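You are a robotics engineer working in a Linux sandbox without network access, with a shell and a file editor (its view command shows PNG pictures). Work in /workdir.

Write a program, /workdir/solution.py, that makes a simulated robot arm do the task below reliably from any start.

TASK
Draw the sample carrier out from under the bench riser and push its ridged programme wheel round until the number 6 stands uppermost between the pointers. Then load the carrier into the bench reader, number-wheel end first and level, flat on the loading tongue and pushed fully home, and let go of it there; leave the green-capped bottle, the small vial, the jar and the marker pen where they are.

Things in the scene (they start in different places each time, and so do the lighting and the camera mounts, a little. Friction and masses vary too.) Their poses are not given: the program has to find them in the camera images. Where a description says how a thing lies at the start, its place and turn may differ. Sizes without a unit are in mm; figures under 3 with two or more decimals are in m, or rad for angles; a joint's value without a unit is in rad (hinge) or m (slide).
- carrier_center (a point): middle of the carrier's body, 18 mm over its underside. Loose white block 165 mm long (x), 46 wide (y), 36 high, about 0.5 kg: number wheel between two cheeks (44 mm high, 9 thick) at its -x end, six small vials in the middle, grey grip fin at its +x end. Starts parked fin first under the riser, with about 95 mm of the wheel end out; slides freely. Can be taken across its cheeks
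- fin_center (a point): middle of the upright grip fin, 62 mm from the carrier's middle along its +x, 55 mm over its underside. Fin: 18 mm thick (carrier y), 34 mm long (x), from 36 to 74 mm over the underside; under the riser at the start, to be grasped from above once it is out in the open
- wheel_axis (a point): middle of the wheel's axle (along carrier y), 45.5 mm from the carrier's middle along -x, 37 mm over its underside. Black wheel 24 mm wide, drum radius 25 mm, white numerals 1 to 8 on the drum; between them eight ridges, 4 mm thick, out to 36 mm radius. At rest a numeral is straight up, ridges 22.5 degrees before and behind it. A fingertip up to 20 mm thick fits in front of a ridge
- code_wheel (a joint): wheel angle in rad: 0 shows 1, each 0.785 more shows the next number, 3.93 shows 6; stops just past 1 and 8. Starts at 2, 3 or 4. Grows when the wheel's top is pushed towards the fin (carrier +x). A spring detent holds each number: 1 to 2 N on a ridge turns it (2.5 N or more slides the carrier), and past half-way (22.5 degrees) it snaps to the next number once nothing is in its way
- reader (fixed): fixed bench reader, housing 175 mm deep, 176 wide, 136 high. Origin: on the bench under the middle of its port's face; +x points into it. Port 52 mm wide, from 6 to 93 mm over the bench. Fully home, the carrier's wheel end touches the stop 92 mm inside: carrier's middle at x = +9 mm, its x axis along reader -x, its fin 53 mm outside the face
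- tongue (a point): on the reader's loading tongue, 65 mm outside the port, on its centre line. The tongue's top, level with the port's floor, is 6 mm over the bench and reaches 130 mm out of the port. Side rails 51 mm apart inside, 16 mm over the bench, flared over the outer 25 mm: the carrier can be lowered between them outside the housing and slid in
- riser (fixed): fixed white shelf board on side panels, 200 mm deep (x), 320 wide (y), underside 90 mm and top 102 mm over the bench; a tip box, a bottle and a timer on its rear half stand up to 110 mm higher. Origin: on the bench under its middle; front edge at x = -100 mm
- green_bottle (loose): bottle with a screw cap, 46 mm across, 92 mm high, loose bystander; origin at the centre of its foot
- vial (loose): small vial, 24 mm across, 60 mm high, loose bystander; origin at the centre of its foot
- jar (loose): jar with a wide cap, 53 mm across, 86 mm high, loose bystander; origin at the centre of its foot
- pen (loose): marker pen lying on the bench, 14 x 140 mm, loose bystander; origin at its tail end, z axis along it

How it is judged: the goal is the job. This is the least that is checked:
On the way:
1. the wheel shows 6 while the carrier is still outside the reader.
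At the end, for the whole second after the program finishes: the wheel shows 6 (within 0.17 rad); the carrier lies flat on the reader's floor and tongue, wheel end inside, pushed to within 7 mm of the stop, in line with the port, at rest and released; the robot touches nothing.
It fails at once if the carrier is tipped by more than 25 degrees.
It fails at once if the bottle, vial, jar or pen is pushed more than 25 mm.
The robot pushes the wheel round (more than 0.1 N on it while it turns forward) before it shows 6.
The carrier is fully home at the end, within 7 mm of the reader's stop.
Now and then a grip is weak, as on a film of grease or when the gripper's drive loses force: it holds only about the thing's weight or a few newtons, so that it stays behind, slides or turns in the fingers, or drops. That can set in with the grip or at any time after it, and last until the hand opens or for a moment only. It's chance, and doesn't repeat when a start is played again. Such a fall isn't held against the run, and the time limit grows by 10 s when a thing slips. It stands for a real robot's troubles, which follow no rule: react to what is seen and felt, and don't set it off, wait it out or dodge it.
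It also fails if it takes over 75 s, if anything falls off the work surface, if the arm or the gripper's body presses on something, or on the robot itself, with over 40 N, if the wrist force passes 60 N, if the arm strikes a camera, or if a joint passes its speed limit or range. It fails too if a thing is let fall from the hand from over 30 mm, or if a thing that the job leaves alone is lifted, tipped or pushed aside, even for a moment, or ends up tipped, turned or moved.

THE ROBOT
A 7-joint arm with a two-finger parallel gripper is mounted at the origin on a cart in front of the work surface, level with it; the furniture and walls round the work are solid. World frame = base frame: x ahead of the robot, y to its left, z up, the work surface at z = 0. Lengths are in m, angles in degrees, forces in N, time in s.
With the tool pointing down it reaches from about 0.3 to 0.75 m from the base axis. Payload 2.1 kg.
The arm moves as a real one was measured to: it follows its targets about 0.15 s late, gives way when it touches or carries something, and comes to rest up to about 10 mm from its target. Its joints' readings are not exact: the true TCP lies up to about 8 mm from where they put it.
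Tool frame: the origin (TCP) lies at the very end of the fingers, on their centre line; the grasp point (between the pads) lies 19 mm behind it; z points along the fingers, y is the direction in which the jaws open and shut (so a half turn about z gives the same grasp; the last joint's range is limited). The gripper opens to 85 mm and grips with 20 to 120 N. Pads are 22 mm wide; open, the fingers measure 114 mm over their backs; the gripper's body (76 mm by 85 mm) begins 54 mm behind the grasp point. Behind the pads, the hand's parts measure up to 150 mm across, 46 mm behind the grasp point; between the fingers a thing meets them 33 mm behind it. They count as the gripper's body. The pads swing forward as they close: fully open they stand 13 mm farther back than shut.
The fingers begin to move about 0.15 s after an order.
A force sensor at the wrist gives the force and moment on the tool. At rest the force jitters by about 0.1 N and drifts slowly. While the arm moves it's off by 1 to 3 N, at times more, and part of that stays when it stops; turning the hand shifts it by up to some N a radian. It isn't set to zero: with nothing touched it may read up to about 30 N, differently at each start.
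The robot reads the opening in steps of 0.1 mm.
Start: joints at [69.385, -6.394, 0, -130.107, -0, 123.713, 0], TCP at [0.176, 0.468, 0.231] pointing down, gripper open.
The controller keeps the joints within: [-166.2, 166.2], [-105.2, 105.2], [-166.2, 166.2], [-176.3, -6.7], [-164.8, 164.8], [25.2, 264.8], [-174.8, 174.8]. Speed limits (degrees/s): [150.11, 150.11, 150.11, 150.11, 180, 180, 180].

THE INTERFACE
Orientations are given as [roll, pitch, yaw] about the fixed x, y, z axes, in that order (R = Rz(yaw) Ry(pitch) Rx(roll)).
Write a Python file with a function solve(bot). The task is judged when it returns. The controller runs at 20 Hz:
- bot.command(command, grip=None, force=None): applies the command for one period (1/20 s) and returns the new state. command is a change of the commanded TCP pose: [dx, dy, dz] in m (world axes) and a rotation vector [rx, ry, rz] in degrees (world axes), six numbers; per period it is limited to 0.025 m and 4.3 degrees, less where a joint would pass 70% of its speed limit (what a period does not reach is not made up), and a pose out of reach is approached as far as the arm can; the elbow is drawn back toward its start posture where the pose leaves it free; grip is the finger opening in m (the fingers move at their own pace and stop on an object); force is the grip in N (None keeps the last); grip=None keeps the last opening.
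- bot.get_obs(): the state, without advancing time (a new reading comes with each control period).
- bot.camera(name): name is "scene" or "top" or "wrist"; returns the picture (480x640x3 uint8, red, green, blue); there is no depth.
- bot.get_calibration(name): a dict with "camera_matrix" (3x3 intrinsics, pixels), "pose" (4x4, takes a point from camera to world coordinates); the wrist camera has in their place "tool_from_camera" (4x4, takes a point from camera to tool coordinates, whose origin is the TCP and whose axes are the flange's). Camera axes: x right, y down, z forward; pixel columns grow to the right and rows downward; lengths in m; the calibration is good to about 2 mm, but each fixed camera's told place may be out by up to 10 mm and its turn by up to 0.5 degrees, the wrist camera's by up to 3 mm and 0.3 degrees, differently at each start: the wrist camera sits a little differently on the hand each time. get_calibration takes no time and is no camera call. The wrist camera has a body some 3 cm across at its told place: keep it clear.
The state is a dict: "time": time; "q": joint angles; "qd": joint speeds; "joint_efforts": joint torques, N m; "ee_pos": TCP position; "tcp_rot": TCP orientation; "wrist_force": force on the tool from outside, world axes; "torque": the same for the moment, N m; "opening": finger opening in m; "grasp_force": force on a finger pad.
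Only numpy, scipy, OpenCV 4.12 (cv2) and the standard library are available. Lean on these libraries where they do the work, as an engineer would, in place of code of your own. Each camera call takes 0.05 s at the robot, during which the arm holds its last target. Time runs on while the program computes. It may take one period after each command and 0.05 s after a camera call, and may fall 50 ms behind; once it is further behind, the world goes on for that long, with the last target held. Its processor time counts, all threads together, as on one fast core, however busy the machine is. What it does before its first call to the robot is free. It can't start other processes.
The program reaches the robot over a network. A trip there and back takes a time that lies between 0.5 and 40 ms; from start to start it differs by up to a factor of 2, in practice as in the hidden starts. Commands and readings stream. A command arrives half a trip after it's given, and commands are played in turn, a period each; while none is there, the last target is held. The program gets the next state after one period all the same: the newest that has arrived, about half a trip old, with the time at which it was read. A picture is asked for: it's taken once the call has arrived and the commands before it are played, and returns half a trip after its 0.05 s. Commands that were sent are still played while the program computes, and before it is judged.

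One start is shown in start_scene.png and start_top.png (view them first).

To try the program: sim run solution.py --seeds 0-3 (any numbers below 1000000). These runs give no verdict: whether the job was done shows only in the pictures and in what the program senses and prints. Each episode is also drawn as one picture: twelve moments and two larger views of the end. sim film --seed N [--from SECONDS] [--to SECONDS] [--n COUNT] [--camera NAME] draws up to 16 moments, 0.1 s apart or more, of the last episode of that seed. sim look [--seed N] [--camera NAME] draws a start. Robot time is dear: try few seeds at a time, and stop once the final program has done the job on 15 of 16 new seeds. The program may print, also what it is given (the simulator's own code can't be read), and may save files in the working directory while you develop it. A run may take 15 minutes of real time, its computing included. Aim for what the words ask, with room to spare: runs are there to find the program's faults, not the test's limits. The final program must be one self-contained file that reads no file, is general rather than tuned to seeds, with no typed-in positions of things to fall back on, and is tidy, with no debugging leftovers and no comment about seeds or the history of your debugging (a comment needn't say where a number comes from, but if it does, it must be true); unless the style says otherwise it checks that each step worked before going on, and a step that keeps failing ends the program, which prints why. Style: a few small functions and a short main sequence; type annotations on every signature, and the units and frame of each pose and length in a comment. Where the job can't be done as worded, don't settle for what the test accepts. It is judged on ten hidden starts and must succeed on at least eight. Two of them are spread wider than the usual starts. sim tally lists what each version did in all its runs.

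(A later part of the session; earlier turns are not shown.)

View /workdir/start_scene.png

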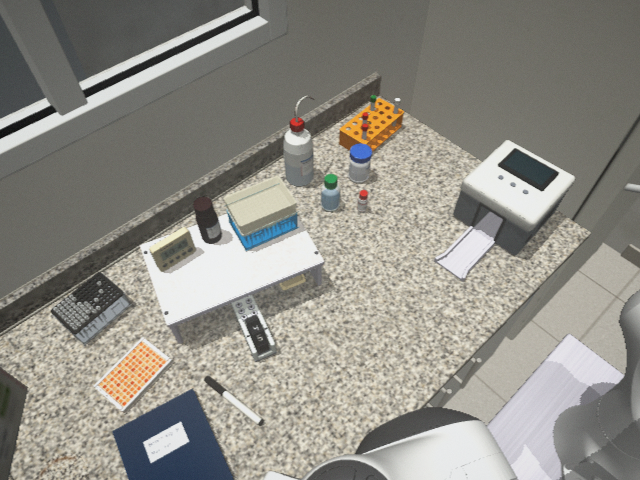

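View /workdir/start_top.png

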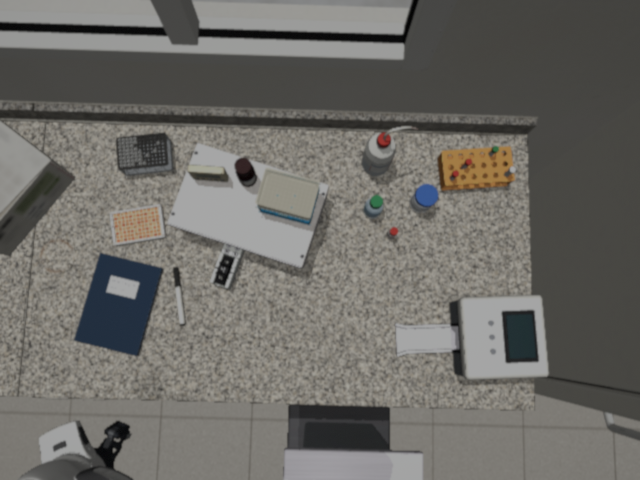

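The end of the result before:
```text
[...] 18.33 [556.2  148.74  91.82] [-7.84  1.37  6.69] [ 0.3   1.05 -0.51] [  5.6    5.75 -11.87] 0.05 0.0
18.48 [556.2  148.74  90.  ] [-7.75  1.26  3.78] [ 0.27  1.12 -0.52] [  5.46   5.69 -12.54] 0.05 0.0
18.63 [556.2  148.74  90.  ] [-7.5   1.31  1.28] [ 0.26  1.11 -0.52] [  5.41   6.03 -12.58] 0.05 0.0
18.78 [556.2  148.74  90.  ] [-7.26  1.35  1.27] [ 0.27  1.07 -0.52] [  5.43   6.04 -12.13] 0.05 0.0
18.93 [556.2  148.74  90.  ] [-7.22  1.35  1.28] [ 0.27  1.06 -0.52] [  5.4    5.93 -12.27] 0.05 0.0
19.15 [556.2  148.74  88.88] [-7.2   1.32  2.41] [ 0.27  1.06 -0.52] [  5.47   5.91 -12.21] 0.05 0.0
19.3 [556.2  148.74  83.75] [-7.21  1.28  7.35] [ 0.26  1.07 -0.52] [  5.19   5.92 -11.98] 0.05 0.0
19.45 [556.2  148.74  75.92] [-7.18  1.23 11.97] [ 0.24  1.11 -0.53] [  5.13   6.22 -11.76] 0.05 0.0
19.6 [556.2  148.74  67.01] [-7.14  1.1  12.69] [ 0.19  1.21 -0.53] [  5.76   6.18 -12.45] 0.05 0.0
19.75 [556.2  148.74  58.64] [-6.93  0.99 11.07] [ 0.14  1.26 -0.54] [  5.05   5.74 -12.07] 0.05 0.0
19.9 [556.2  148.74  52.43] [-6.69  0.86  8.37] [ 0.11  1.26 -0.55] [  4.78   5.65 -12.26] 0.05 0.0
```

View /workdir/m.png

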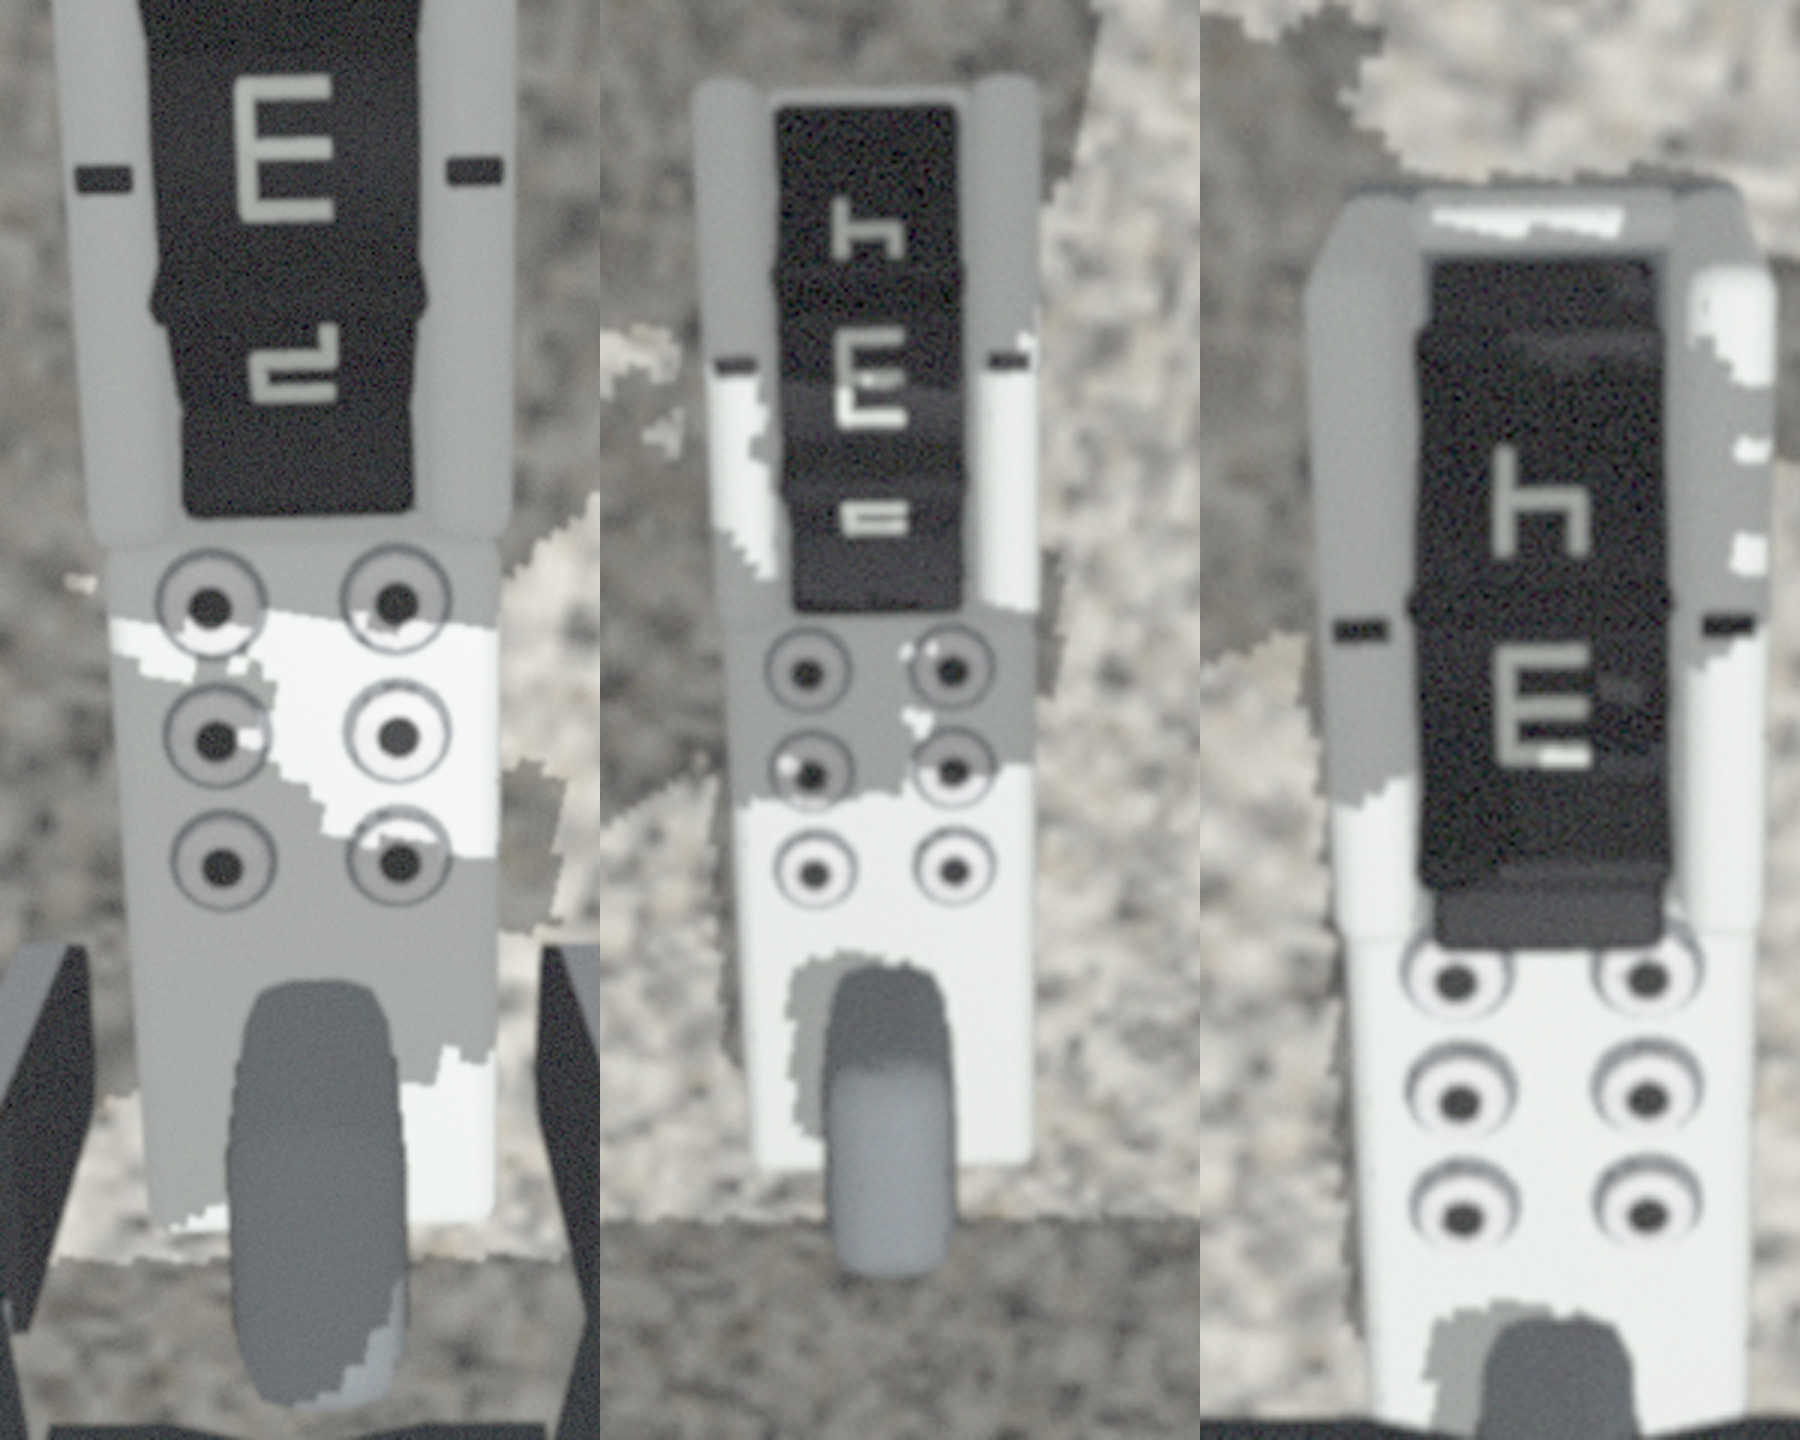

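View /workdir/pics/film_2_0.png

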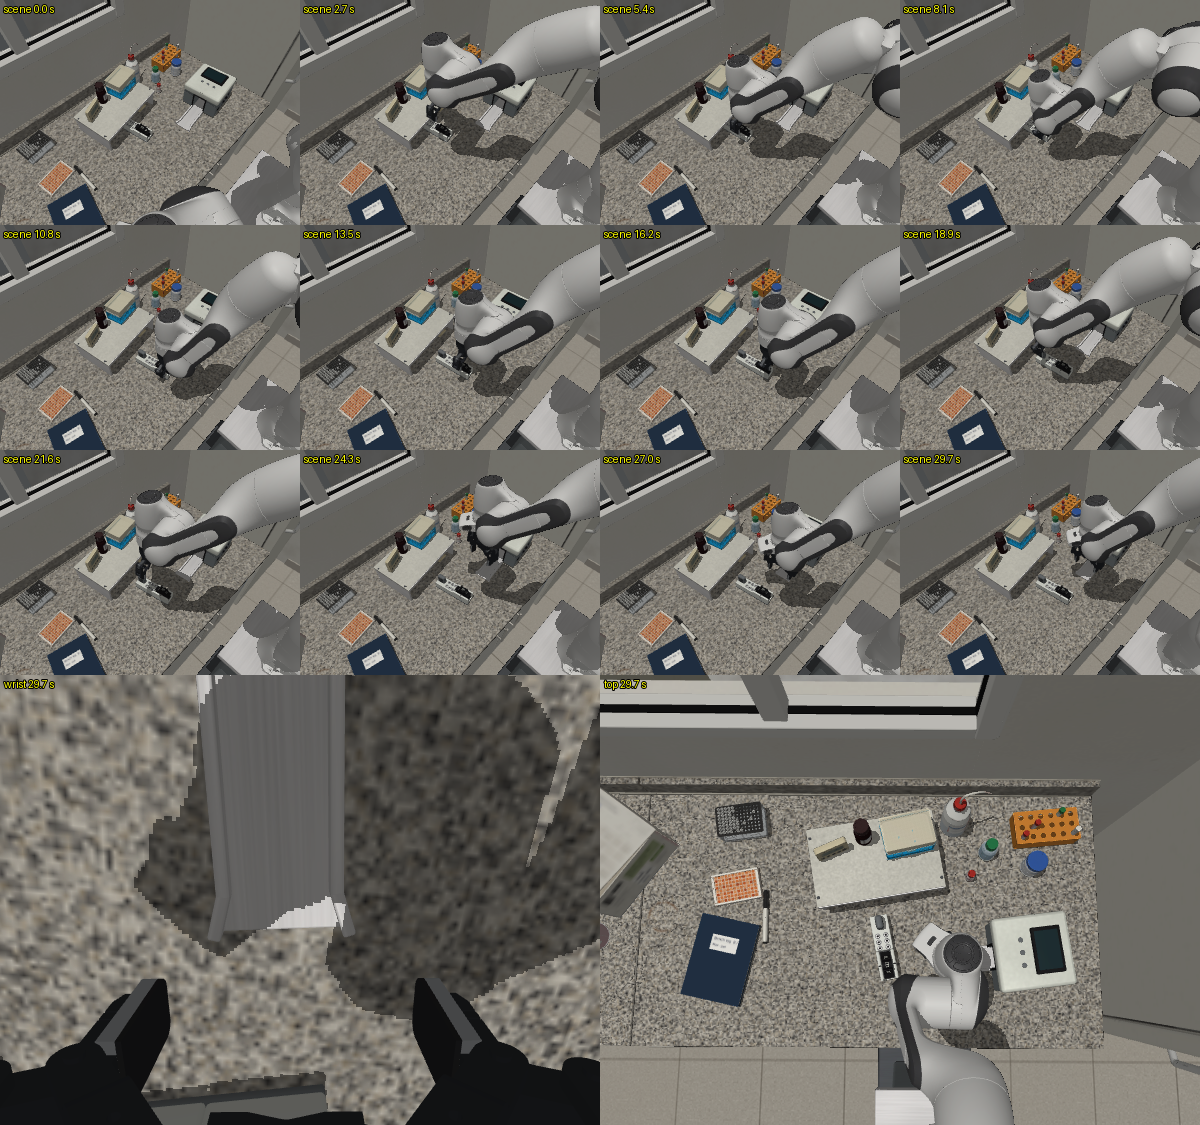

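```bash
cd /workdir; cat > dev/v2.py <<'E'
import pickle,cv2,numpy as np
from scipy.spatial.transform import Rotation as Rot
from scipy.optimize import least_squares
np.set_printoptions(precision=2,suppress=True,linewidth=220)
log,p=pickle.load(open('data/p1.pkl','rb'))
w=[x for x in p if x[0]=='wrist']
def pose(p,R):
    T=np.eye(4);T[:3,:3]=R.as_matrix();T[:3,3]=p;return T
def blobs(im):
    g=cv2.GaussianBlur(cv2.cvtColor(im,cv2.COLOR_RGB2GRAY).astype('f4'),(0,0),.7)
    c=cv2.morphologyEx(g,cv2.MORPH_CLOSE,np.ones((19,19),'u1'))
    n,l,s,ce=cv2.connectedComponentsWithStats(((g<.42*c)&(g<np.median(g)*.55)).astype('u1'))
    return ce[(s[:,4]>=10)&(s[:,4]<400)]
M=np.array([[-45.5,18.5,44],[-45.5,-18.5,44]]+[[x,y,38] for x in(2,16,30) for y in(11,-11)])*1e-3
D=[]
for i in (0,1,2,7,10,11,12,13):
    _,im,c,o=w[i];T=pose(o['ee_pos'],Rot.from_euler('xyz',o['tcp_rot'],degrees=True))@c['tool_from_camera'];K=c['camera_matrix']
    b=blobs(im); r=np.c_[b,np.ones(len(b))]@np.linalg.inv(K).T@T[:3,:3].T; P=T[:3,3]+r*((.04-T[2,3])/r[:,2])[:,None]
    u=np.array([np.cos(.175),np.sin(.175)]);v=np.array([-u[1],u[0]])
    Q=np.c_[(P[:,:2]-[.569,.151])@u+(0.114 if i>3 else 0)-.0455,(P[:,:2]-[.569,.151])@v]*1e3
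    k=(abs(Q[:,1])<30)&(Q[:,0]>-60)&(Q[:,0]<50)
    print(i,len(b),Q[k].tolist() and np.round(Q[k],1).tolist())
    D.append((i,T,K,b[k],Q[k]))
pickle.dump(D,open('data/D.pkl','wb'))
E
python3 dev/v2.py; for s in $(seq 6 29); do sim look --seed $s --camera top >/dev/null; done; ls pics | wc -l;  python3 -c "
import cv2,numpy as np
im=[cv2.imread(f'pics/look_{i}.png')[100:420,120:580] for i in range(8,32)]
cv2.imwrite('m.png',np.vstack([np.hstack(im[i:i+4]) for i in range(0,24,4)]))"
```

View /workdir/m.png

```text
0 18 [[-41.8, -20.7], [-42.5, 17.7], [-13.7, -26.2], [1.8, -11.6], [1.5, 10.0], [17.8, -11.4], [17.3, 10.1], [33.8, -11.0], [33.2, 10.4]]
1 15 [[-41.0, -20.2], [-41.8, 18.9], [1.8, 10.8], [2.4, -10.6], [18.3, -10.4], [17.9, 11.1], [34.3, -10.2], [34.0, 11.4]]
2 21 [[-55.1, -9.6], [-52.9, 8.4], [-51.0, -0.6], [-41.2, 19.3], [-40.2, -19.8], [-29.2, -9.6], [-33.7, 0.9], [-27.9, 1.1], [-27.6, 8.2], [2.5, -10.2], [2.3, 11.4], [18.4, 11.7], [19.0, -9.9], [34.6, 11.9], [35.2, -9.7], [41.0, -29.1], [40.8, 26.4]]
7 23 [[-47.7, -9.8], [-45.5, 8.0], [-43.9, -0.9], [-36.5, -1.2], [-37.0, 9.5], [-35.8, -14.0], [-34.6, -11.3], [-34.2, -8.5], [-33.8, 18.9], [-33.0, -20.1], [9.6, -23.9], [9.8, 10.8], [10.2, -10.8], [26.1, -10.5], [25.7, 11.0], [42.4, -10.3], [41.8, 11.2]]
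10 24 [[-59.7, -9.6], [-59.9, 5.6], [-55.7, -14.1], [-46.1, 7.3], [-44.3, 5.4], [-42.9, 0.3], [-36.4, 4.5], [-39.2, 10.9], [-38.5, 18.7], [-38.1, -19.8], [-19.4, 7.8], [-18.1, -9.0], [7.2, 10.9], [7.7, -10.6], [23.4, -10.4], [23.1, 11.0], [39.4, -10.2], [39.2, 11.2]]
11 22 [[-56.2, -14.3], [-43.1, 0.6], [-38.6, 19.2], [-38.1, -19.5], [-37.3, 0.5], [-17.6, 8.5], [-17.4, -8.7], [-17.9, 0.9], [7.3, -10.3], [7.0, 11.2], [23.8, -10.3], [23.2, 11.4], [39.4, -9.8], [39.3, 11.5]]
12 19 [[-44.5, 1.4], [-39.1, 20.2], [-38.5, 1.3], [-38.7, -19.0], [-26.3, -14.1], [-26.8, 14.8], [-18.3, 1.6], [7.1, 12.1], [7.3, -9.4], [23.4, -9.3], [23.1, 12.3], [39.1, 12.4], [39.5, -9.1]]
13 17 [[-36.9, 17.4], [-36.5, -20.9], [-2.1, -0.5], [-2.0, -9.9], [8.3, 9.6], [8.7, -11.8], [24.6, -11.6], [23.6, 9.8], [40.4, -11.5], [40.0, 9.8]]
32
```

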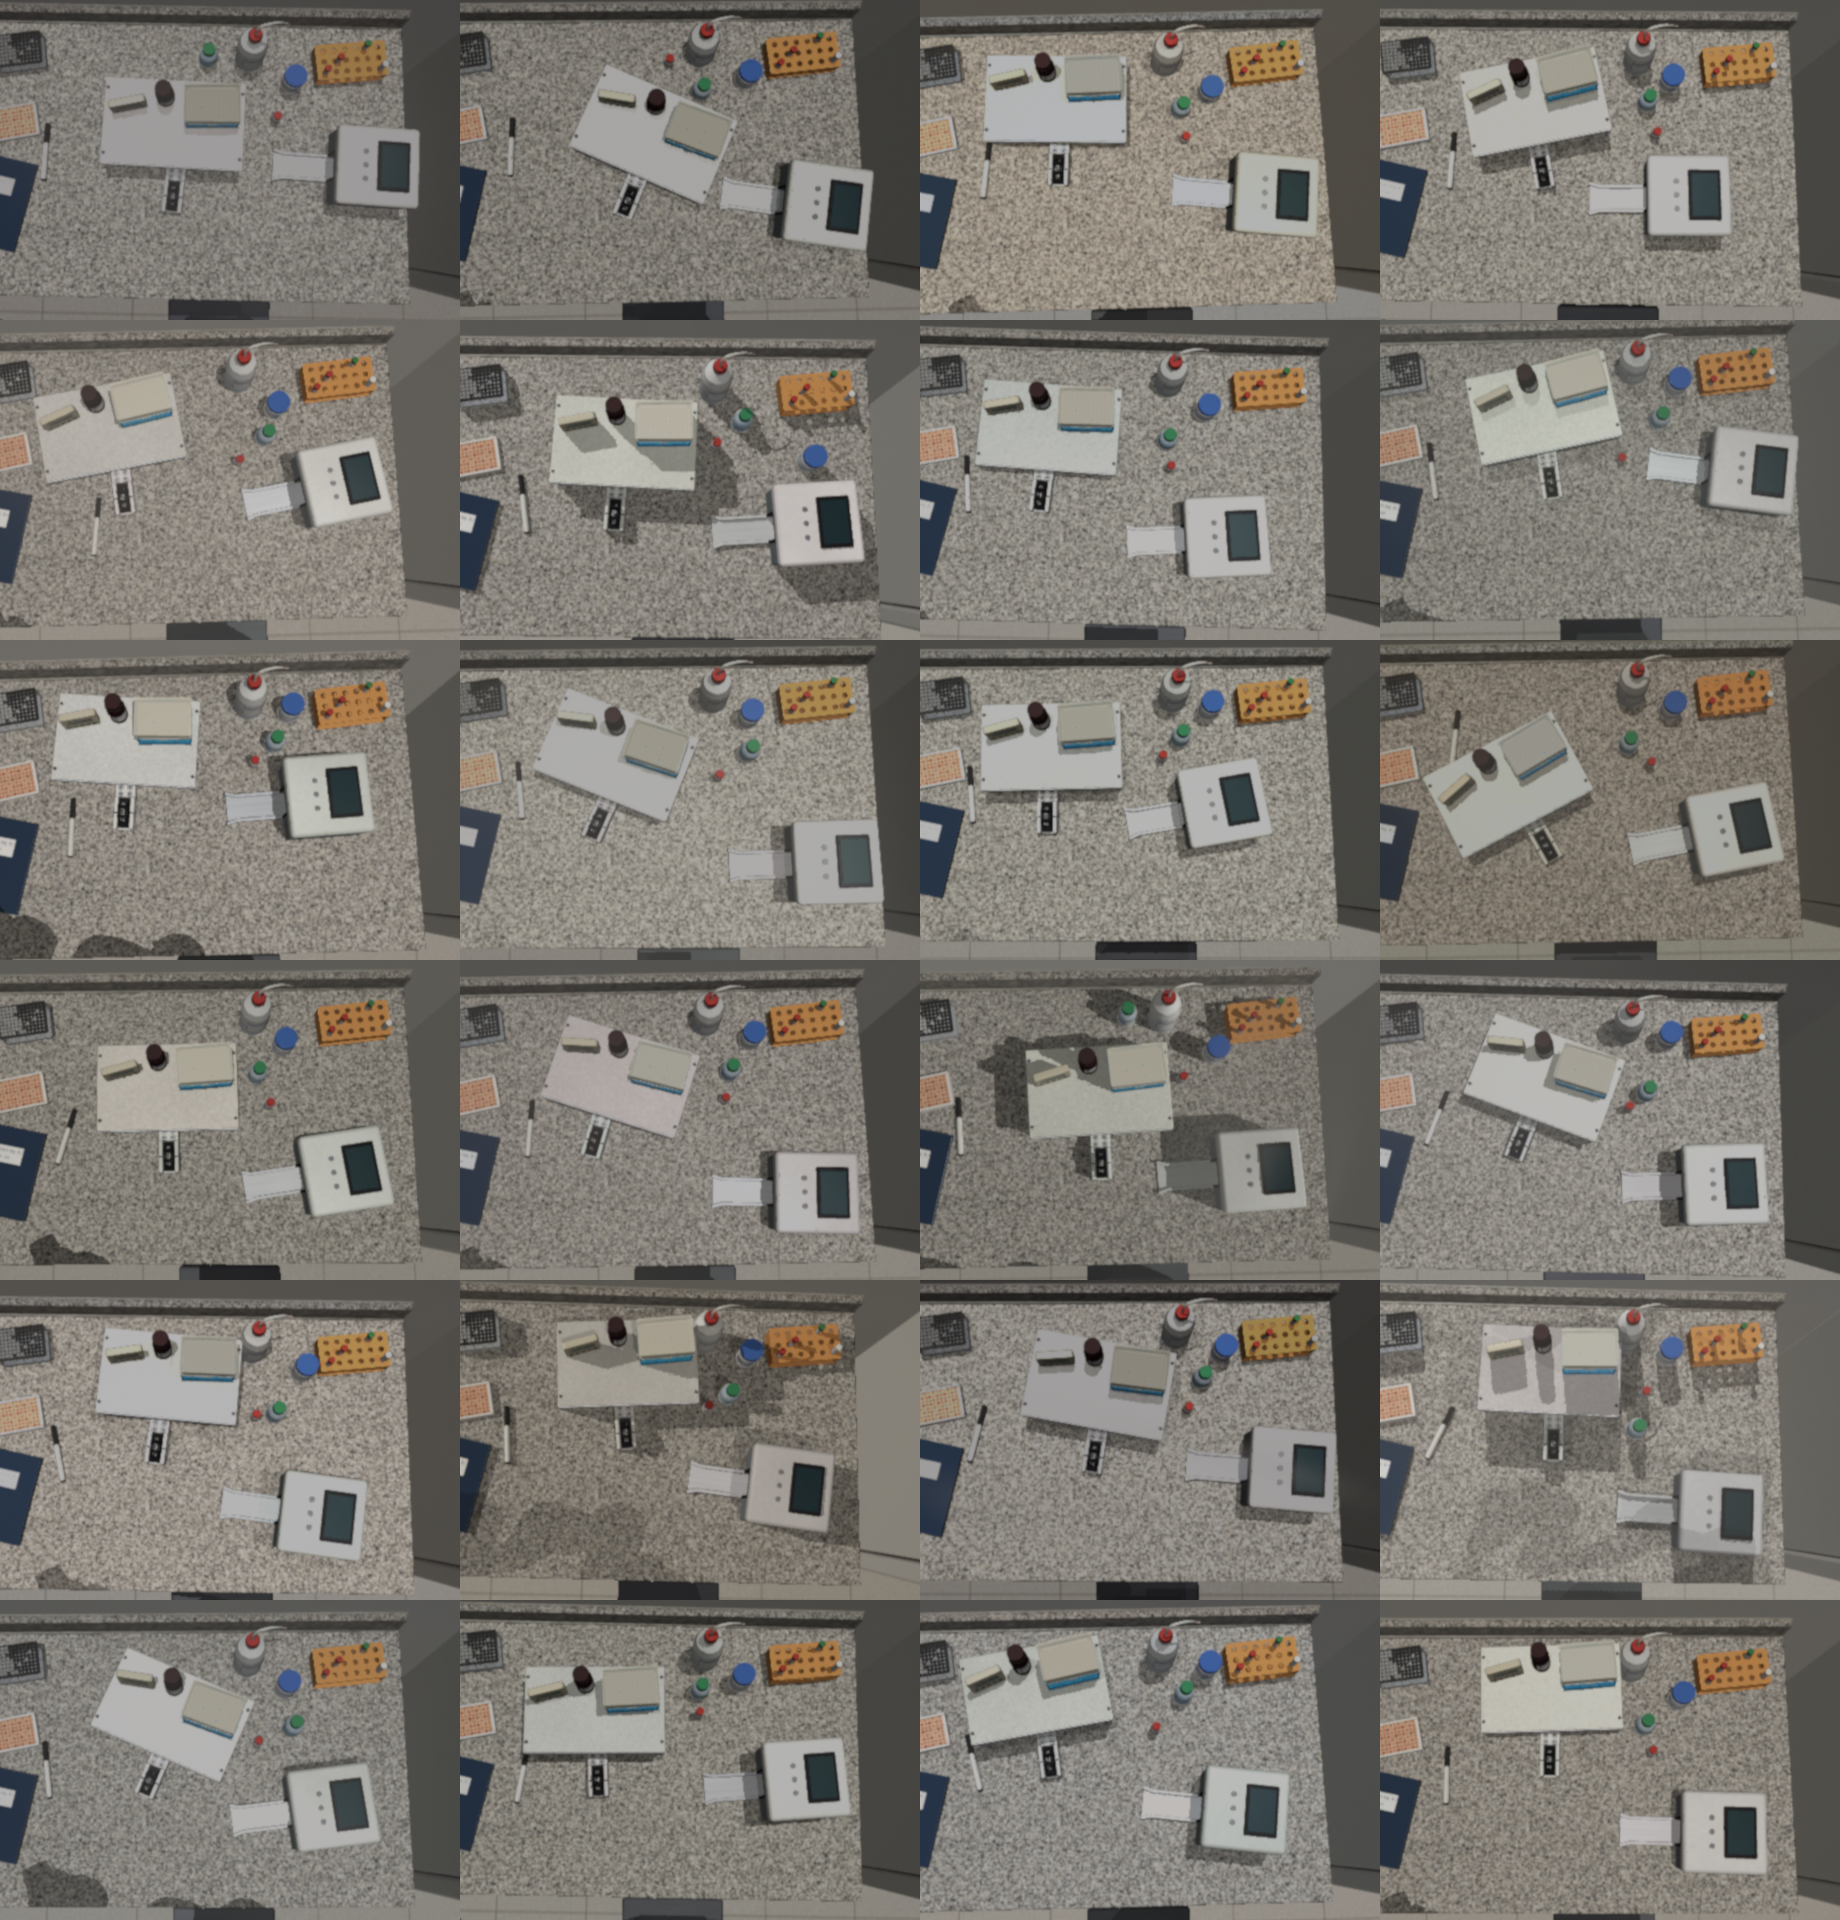

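```bash
cd /workdir; cat > dev/v3.py <<'E'
import pickle,cv2,numpy as np
from scipy.spatial.transform import Rotation as Rot
from scipy.optimize import least_squares
np.set_printoptions(precision=2,suppress=True,linewidth=220)
D=pickle.load(open('data/D.pkl','rb'))
def marks(g): return np.array([[-45.5,g[0],44.3],[-45.5,-g[0],44.3]]+[[g[1]+k*g[2],s*g[3],g[4]] for k in range(3) for s in(1,-1)])*1e-3
g0=np.array([19,0,16,11,39.])
obs=[]
for i,T,K,b,Q in D:
    off=np.array([2.5 if i<3 else 7.5,0.4]); M=marks(g0)[:,:2]*1e3+off
    j=np.linalg.norm(M[:,None]-Q[None],axis=2).argmin(1); obs.append((T,K,b[j],int(i>3)))
def proj(T,K,x,M):
    P=Rot.from_euler('z',x[3]).apply(M)+x[:3]; U=((P-T[:3,3])@T[:3,:3])@K.T; return U[:,:2]/U[:,2:]
x0=[np.array([.614,.159,0,.175]),np.array([.51,.14,0,.175])]
# common pose per placement
def r(v): return np.concatenate([(proj(T,K,v[5+4*k:9+4*k],marks(v[:5]))-b).ravel() for T,K,b,k in obs])
s=least_squares(r,np.r_[g0,x0[0],x0[1]],x_scale=np.r_[np.ones(5),np.ones(8)*1e-3]);print(s.x[:5],s.x[5:]*1e3,s.fun.std())
def r(v): return np.concatenate([(proj(T,K,v[4+4*n:8+4*n],marks(np.r_[v[0],v[1],16,v[2],v[3]]))-b).ravel() for n,(T,K,b,k) in enumerate(obs)])
s=least_squares(r,np.r_[19,0,11,39,np.concatenate([x0[o[3]] for o in obs])],x_scale='jac');print(s.x[:4],s.fun.std());print(s.x[4:].reshape(-1,4)*[1e3,1e3,1e3,57.3])
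d=pickle.load(open('data/start0.pkl','rb'));log,p=pickle.load(open('data/p1.pkl','rb'))
def ortho(im,K,T,z,o,yaw,x0,x1,y0,y1,res):
    X,Y=np.meshgrid(np.arange(x0,x1,res),np.arange(y0,y1,res))
    P=Rot.from_euler('z',yaw,degrees=True).apply(np.stack([X,Y,np.full_like(X,z)],-1).reshape(-1,3))+[*o,0]
    U=((P-T[:3,3])@T[:3,:3])@K.T; U=(U[...,:2]/U[...,2:]).astype('f4').reshape(*X.shape,2)
    return cv2.remap(im,U[...,0],U[...,1],cv2.INTER_CUBIC)
im,c=d['top'];A=[ortho(im,c['camera_matrix'],c['pose'],z,(.48,-.12),-84,-.2,.2,-.12,.12,.0005) for z in(.136,.012)]
B=[]
for _,im,c,o in p[-3:]:
    T=np.eye(4);T[:3,:3]=Rot.from_euler('xyz',o['tcp_rot'],degrees=True).as_matrix();T[:3,3]=o['ee_pos']
    B.append(ortho(im,c['camera_matrix'],T@c['tool_from_camera'],.016,(.48,-.12),-84,-.15,.01,-.048,.048,.0002))
cv2.imwrite('m.png',np.hstack([np.vstack(A+[A[0]*0])[:1440],np.vstack([b[:480,:800] for b in B])])[...,::-1])
E
python3 dev/v3.py; (time (for s in $(seq 30 129); do sim look --seed $s --camera top >/dev/null; done)) 2>&1 | grep real
```

View /workdir/m.png

```text
[18.31 -1.06 15.67 10.52 40.71] [614.54 159.23   3.44 191.33 508.95 141.06   3.77 180.6 ] 1.525260339662185
[18.84 -0.26 10.74 41.88] 0.853206486082106
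[[616.98 158.65  -4.07  10.93]
 [616.95 159.58  -2.92  10.96]
 [617.08 160.1   -2.31  11.05]
 [512.43 141.81  -3.62   8.37]
 [508.86 140.5   -1.15  10.74]
 [508.72 140.82  -0.77  10.68]
 [508.23 141.59  -0.18  10.76]
 [510.22 139.44  -2.19  10.77]]
real	4m18.905s
```

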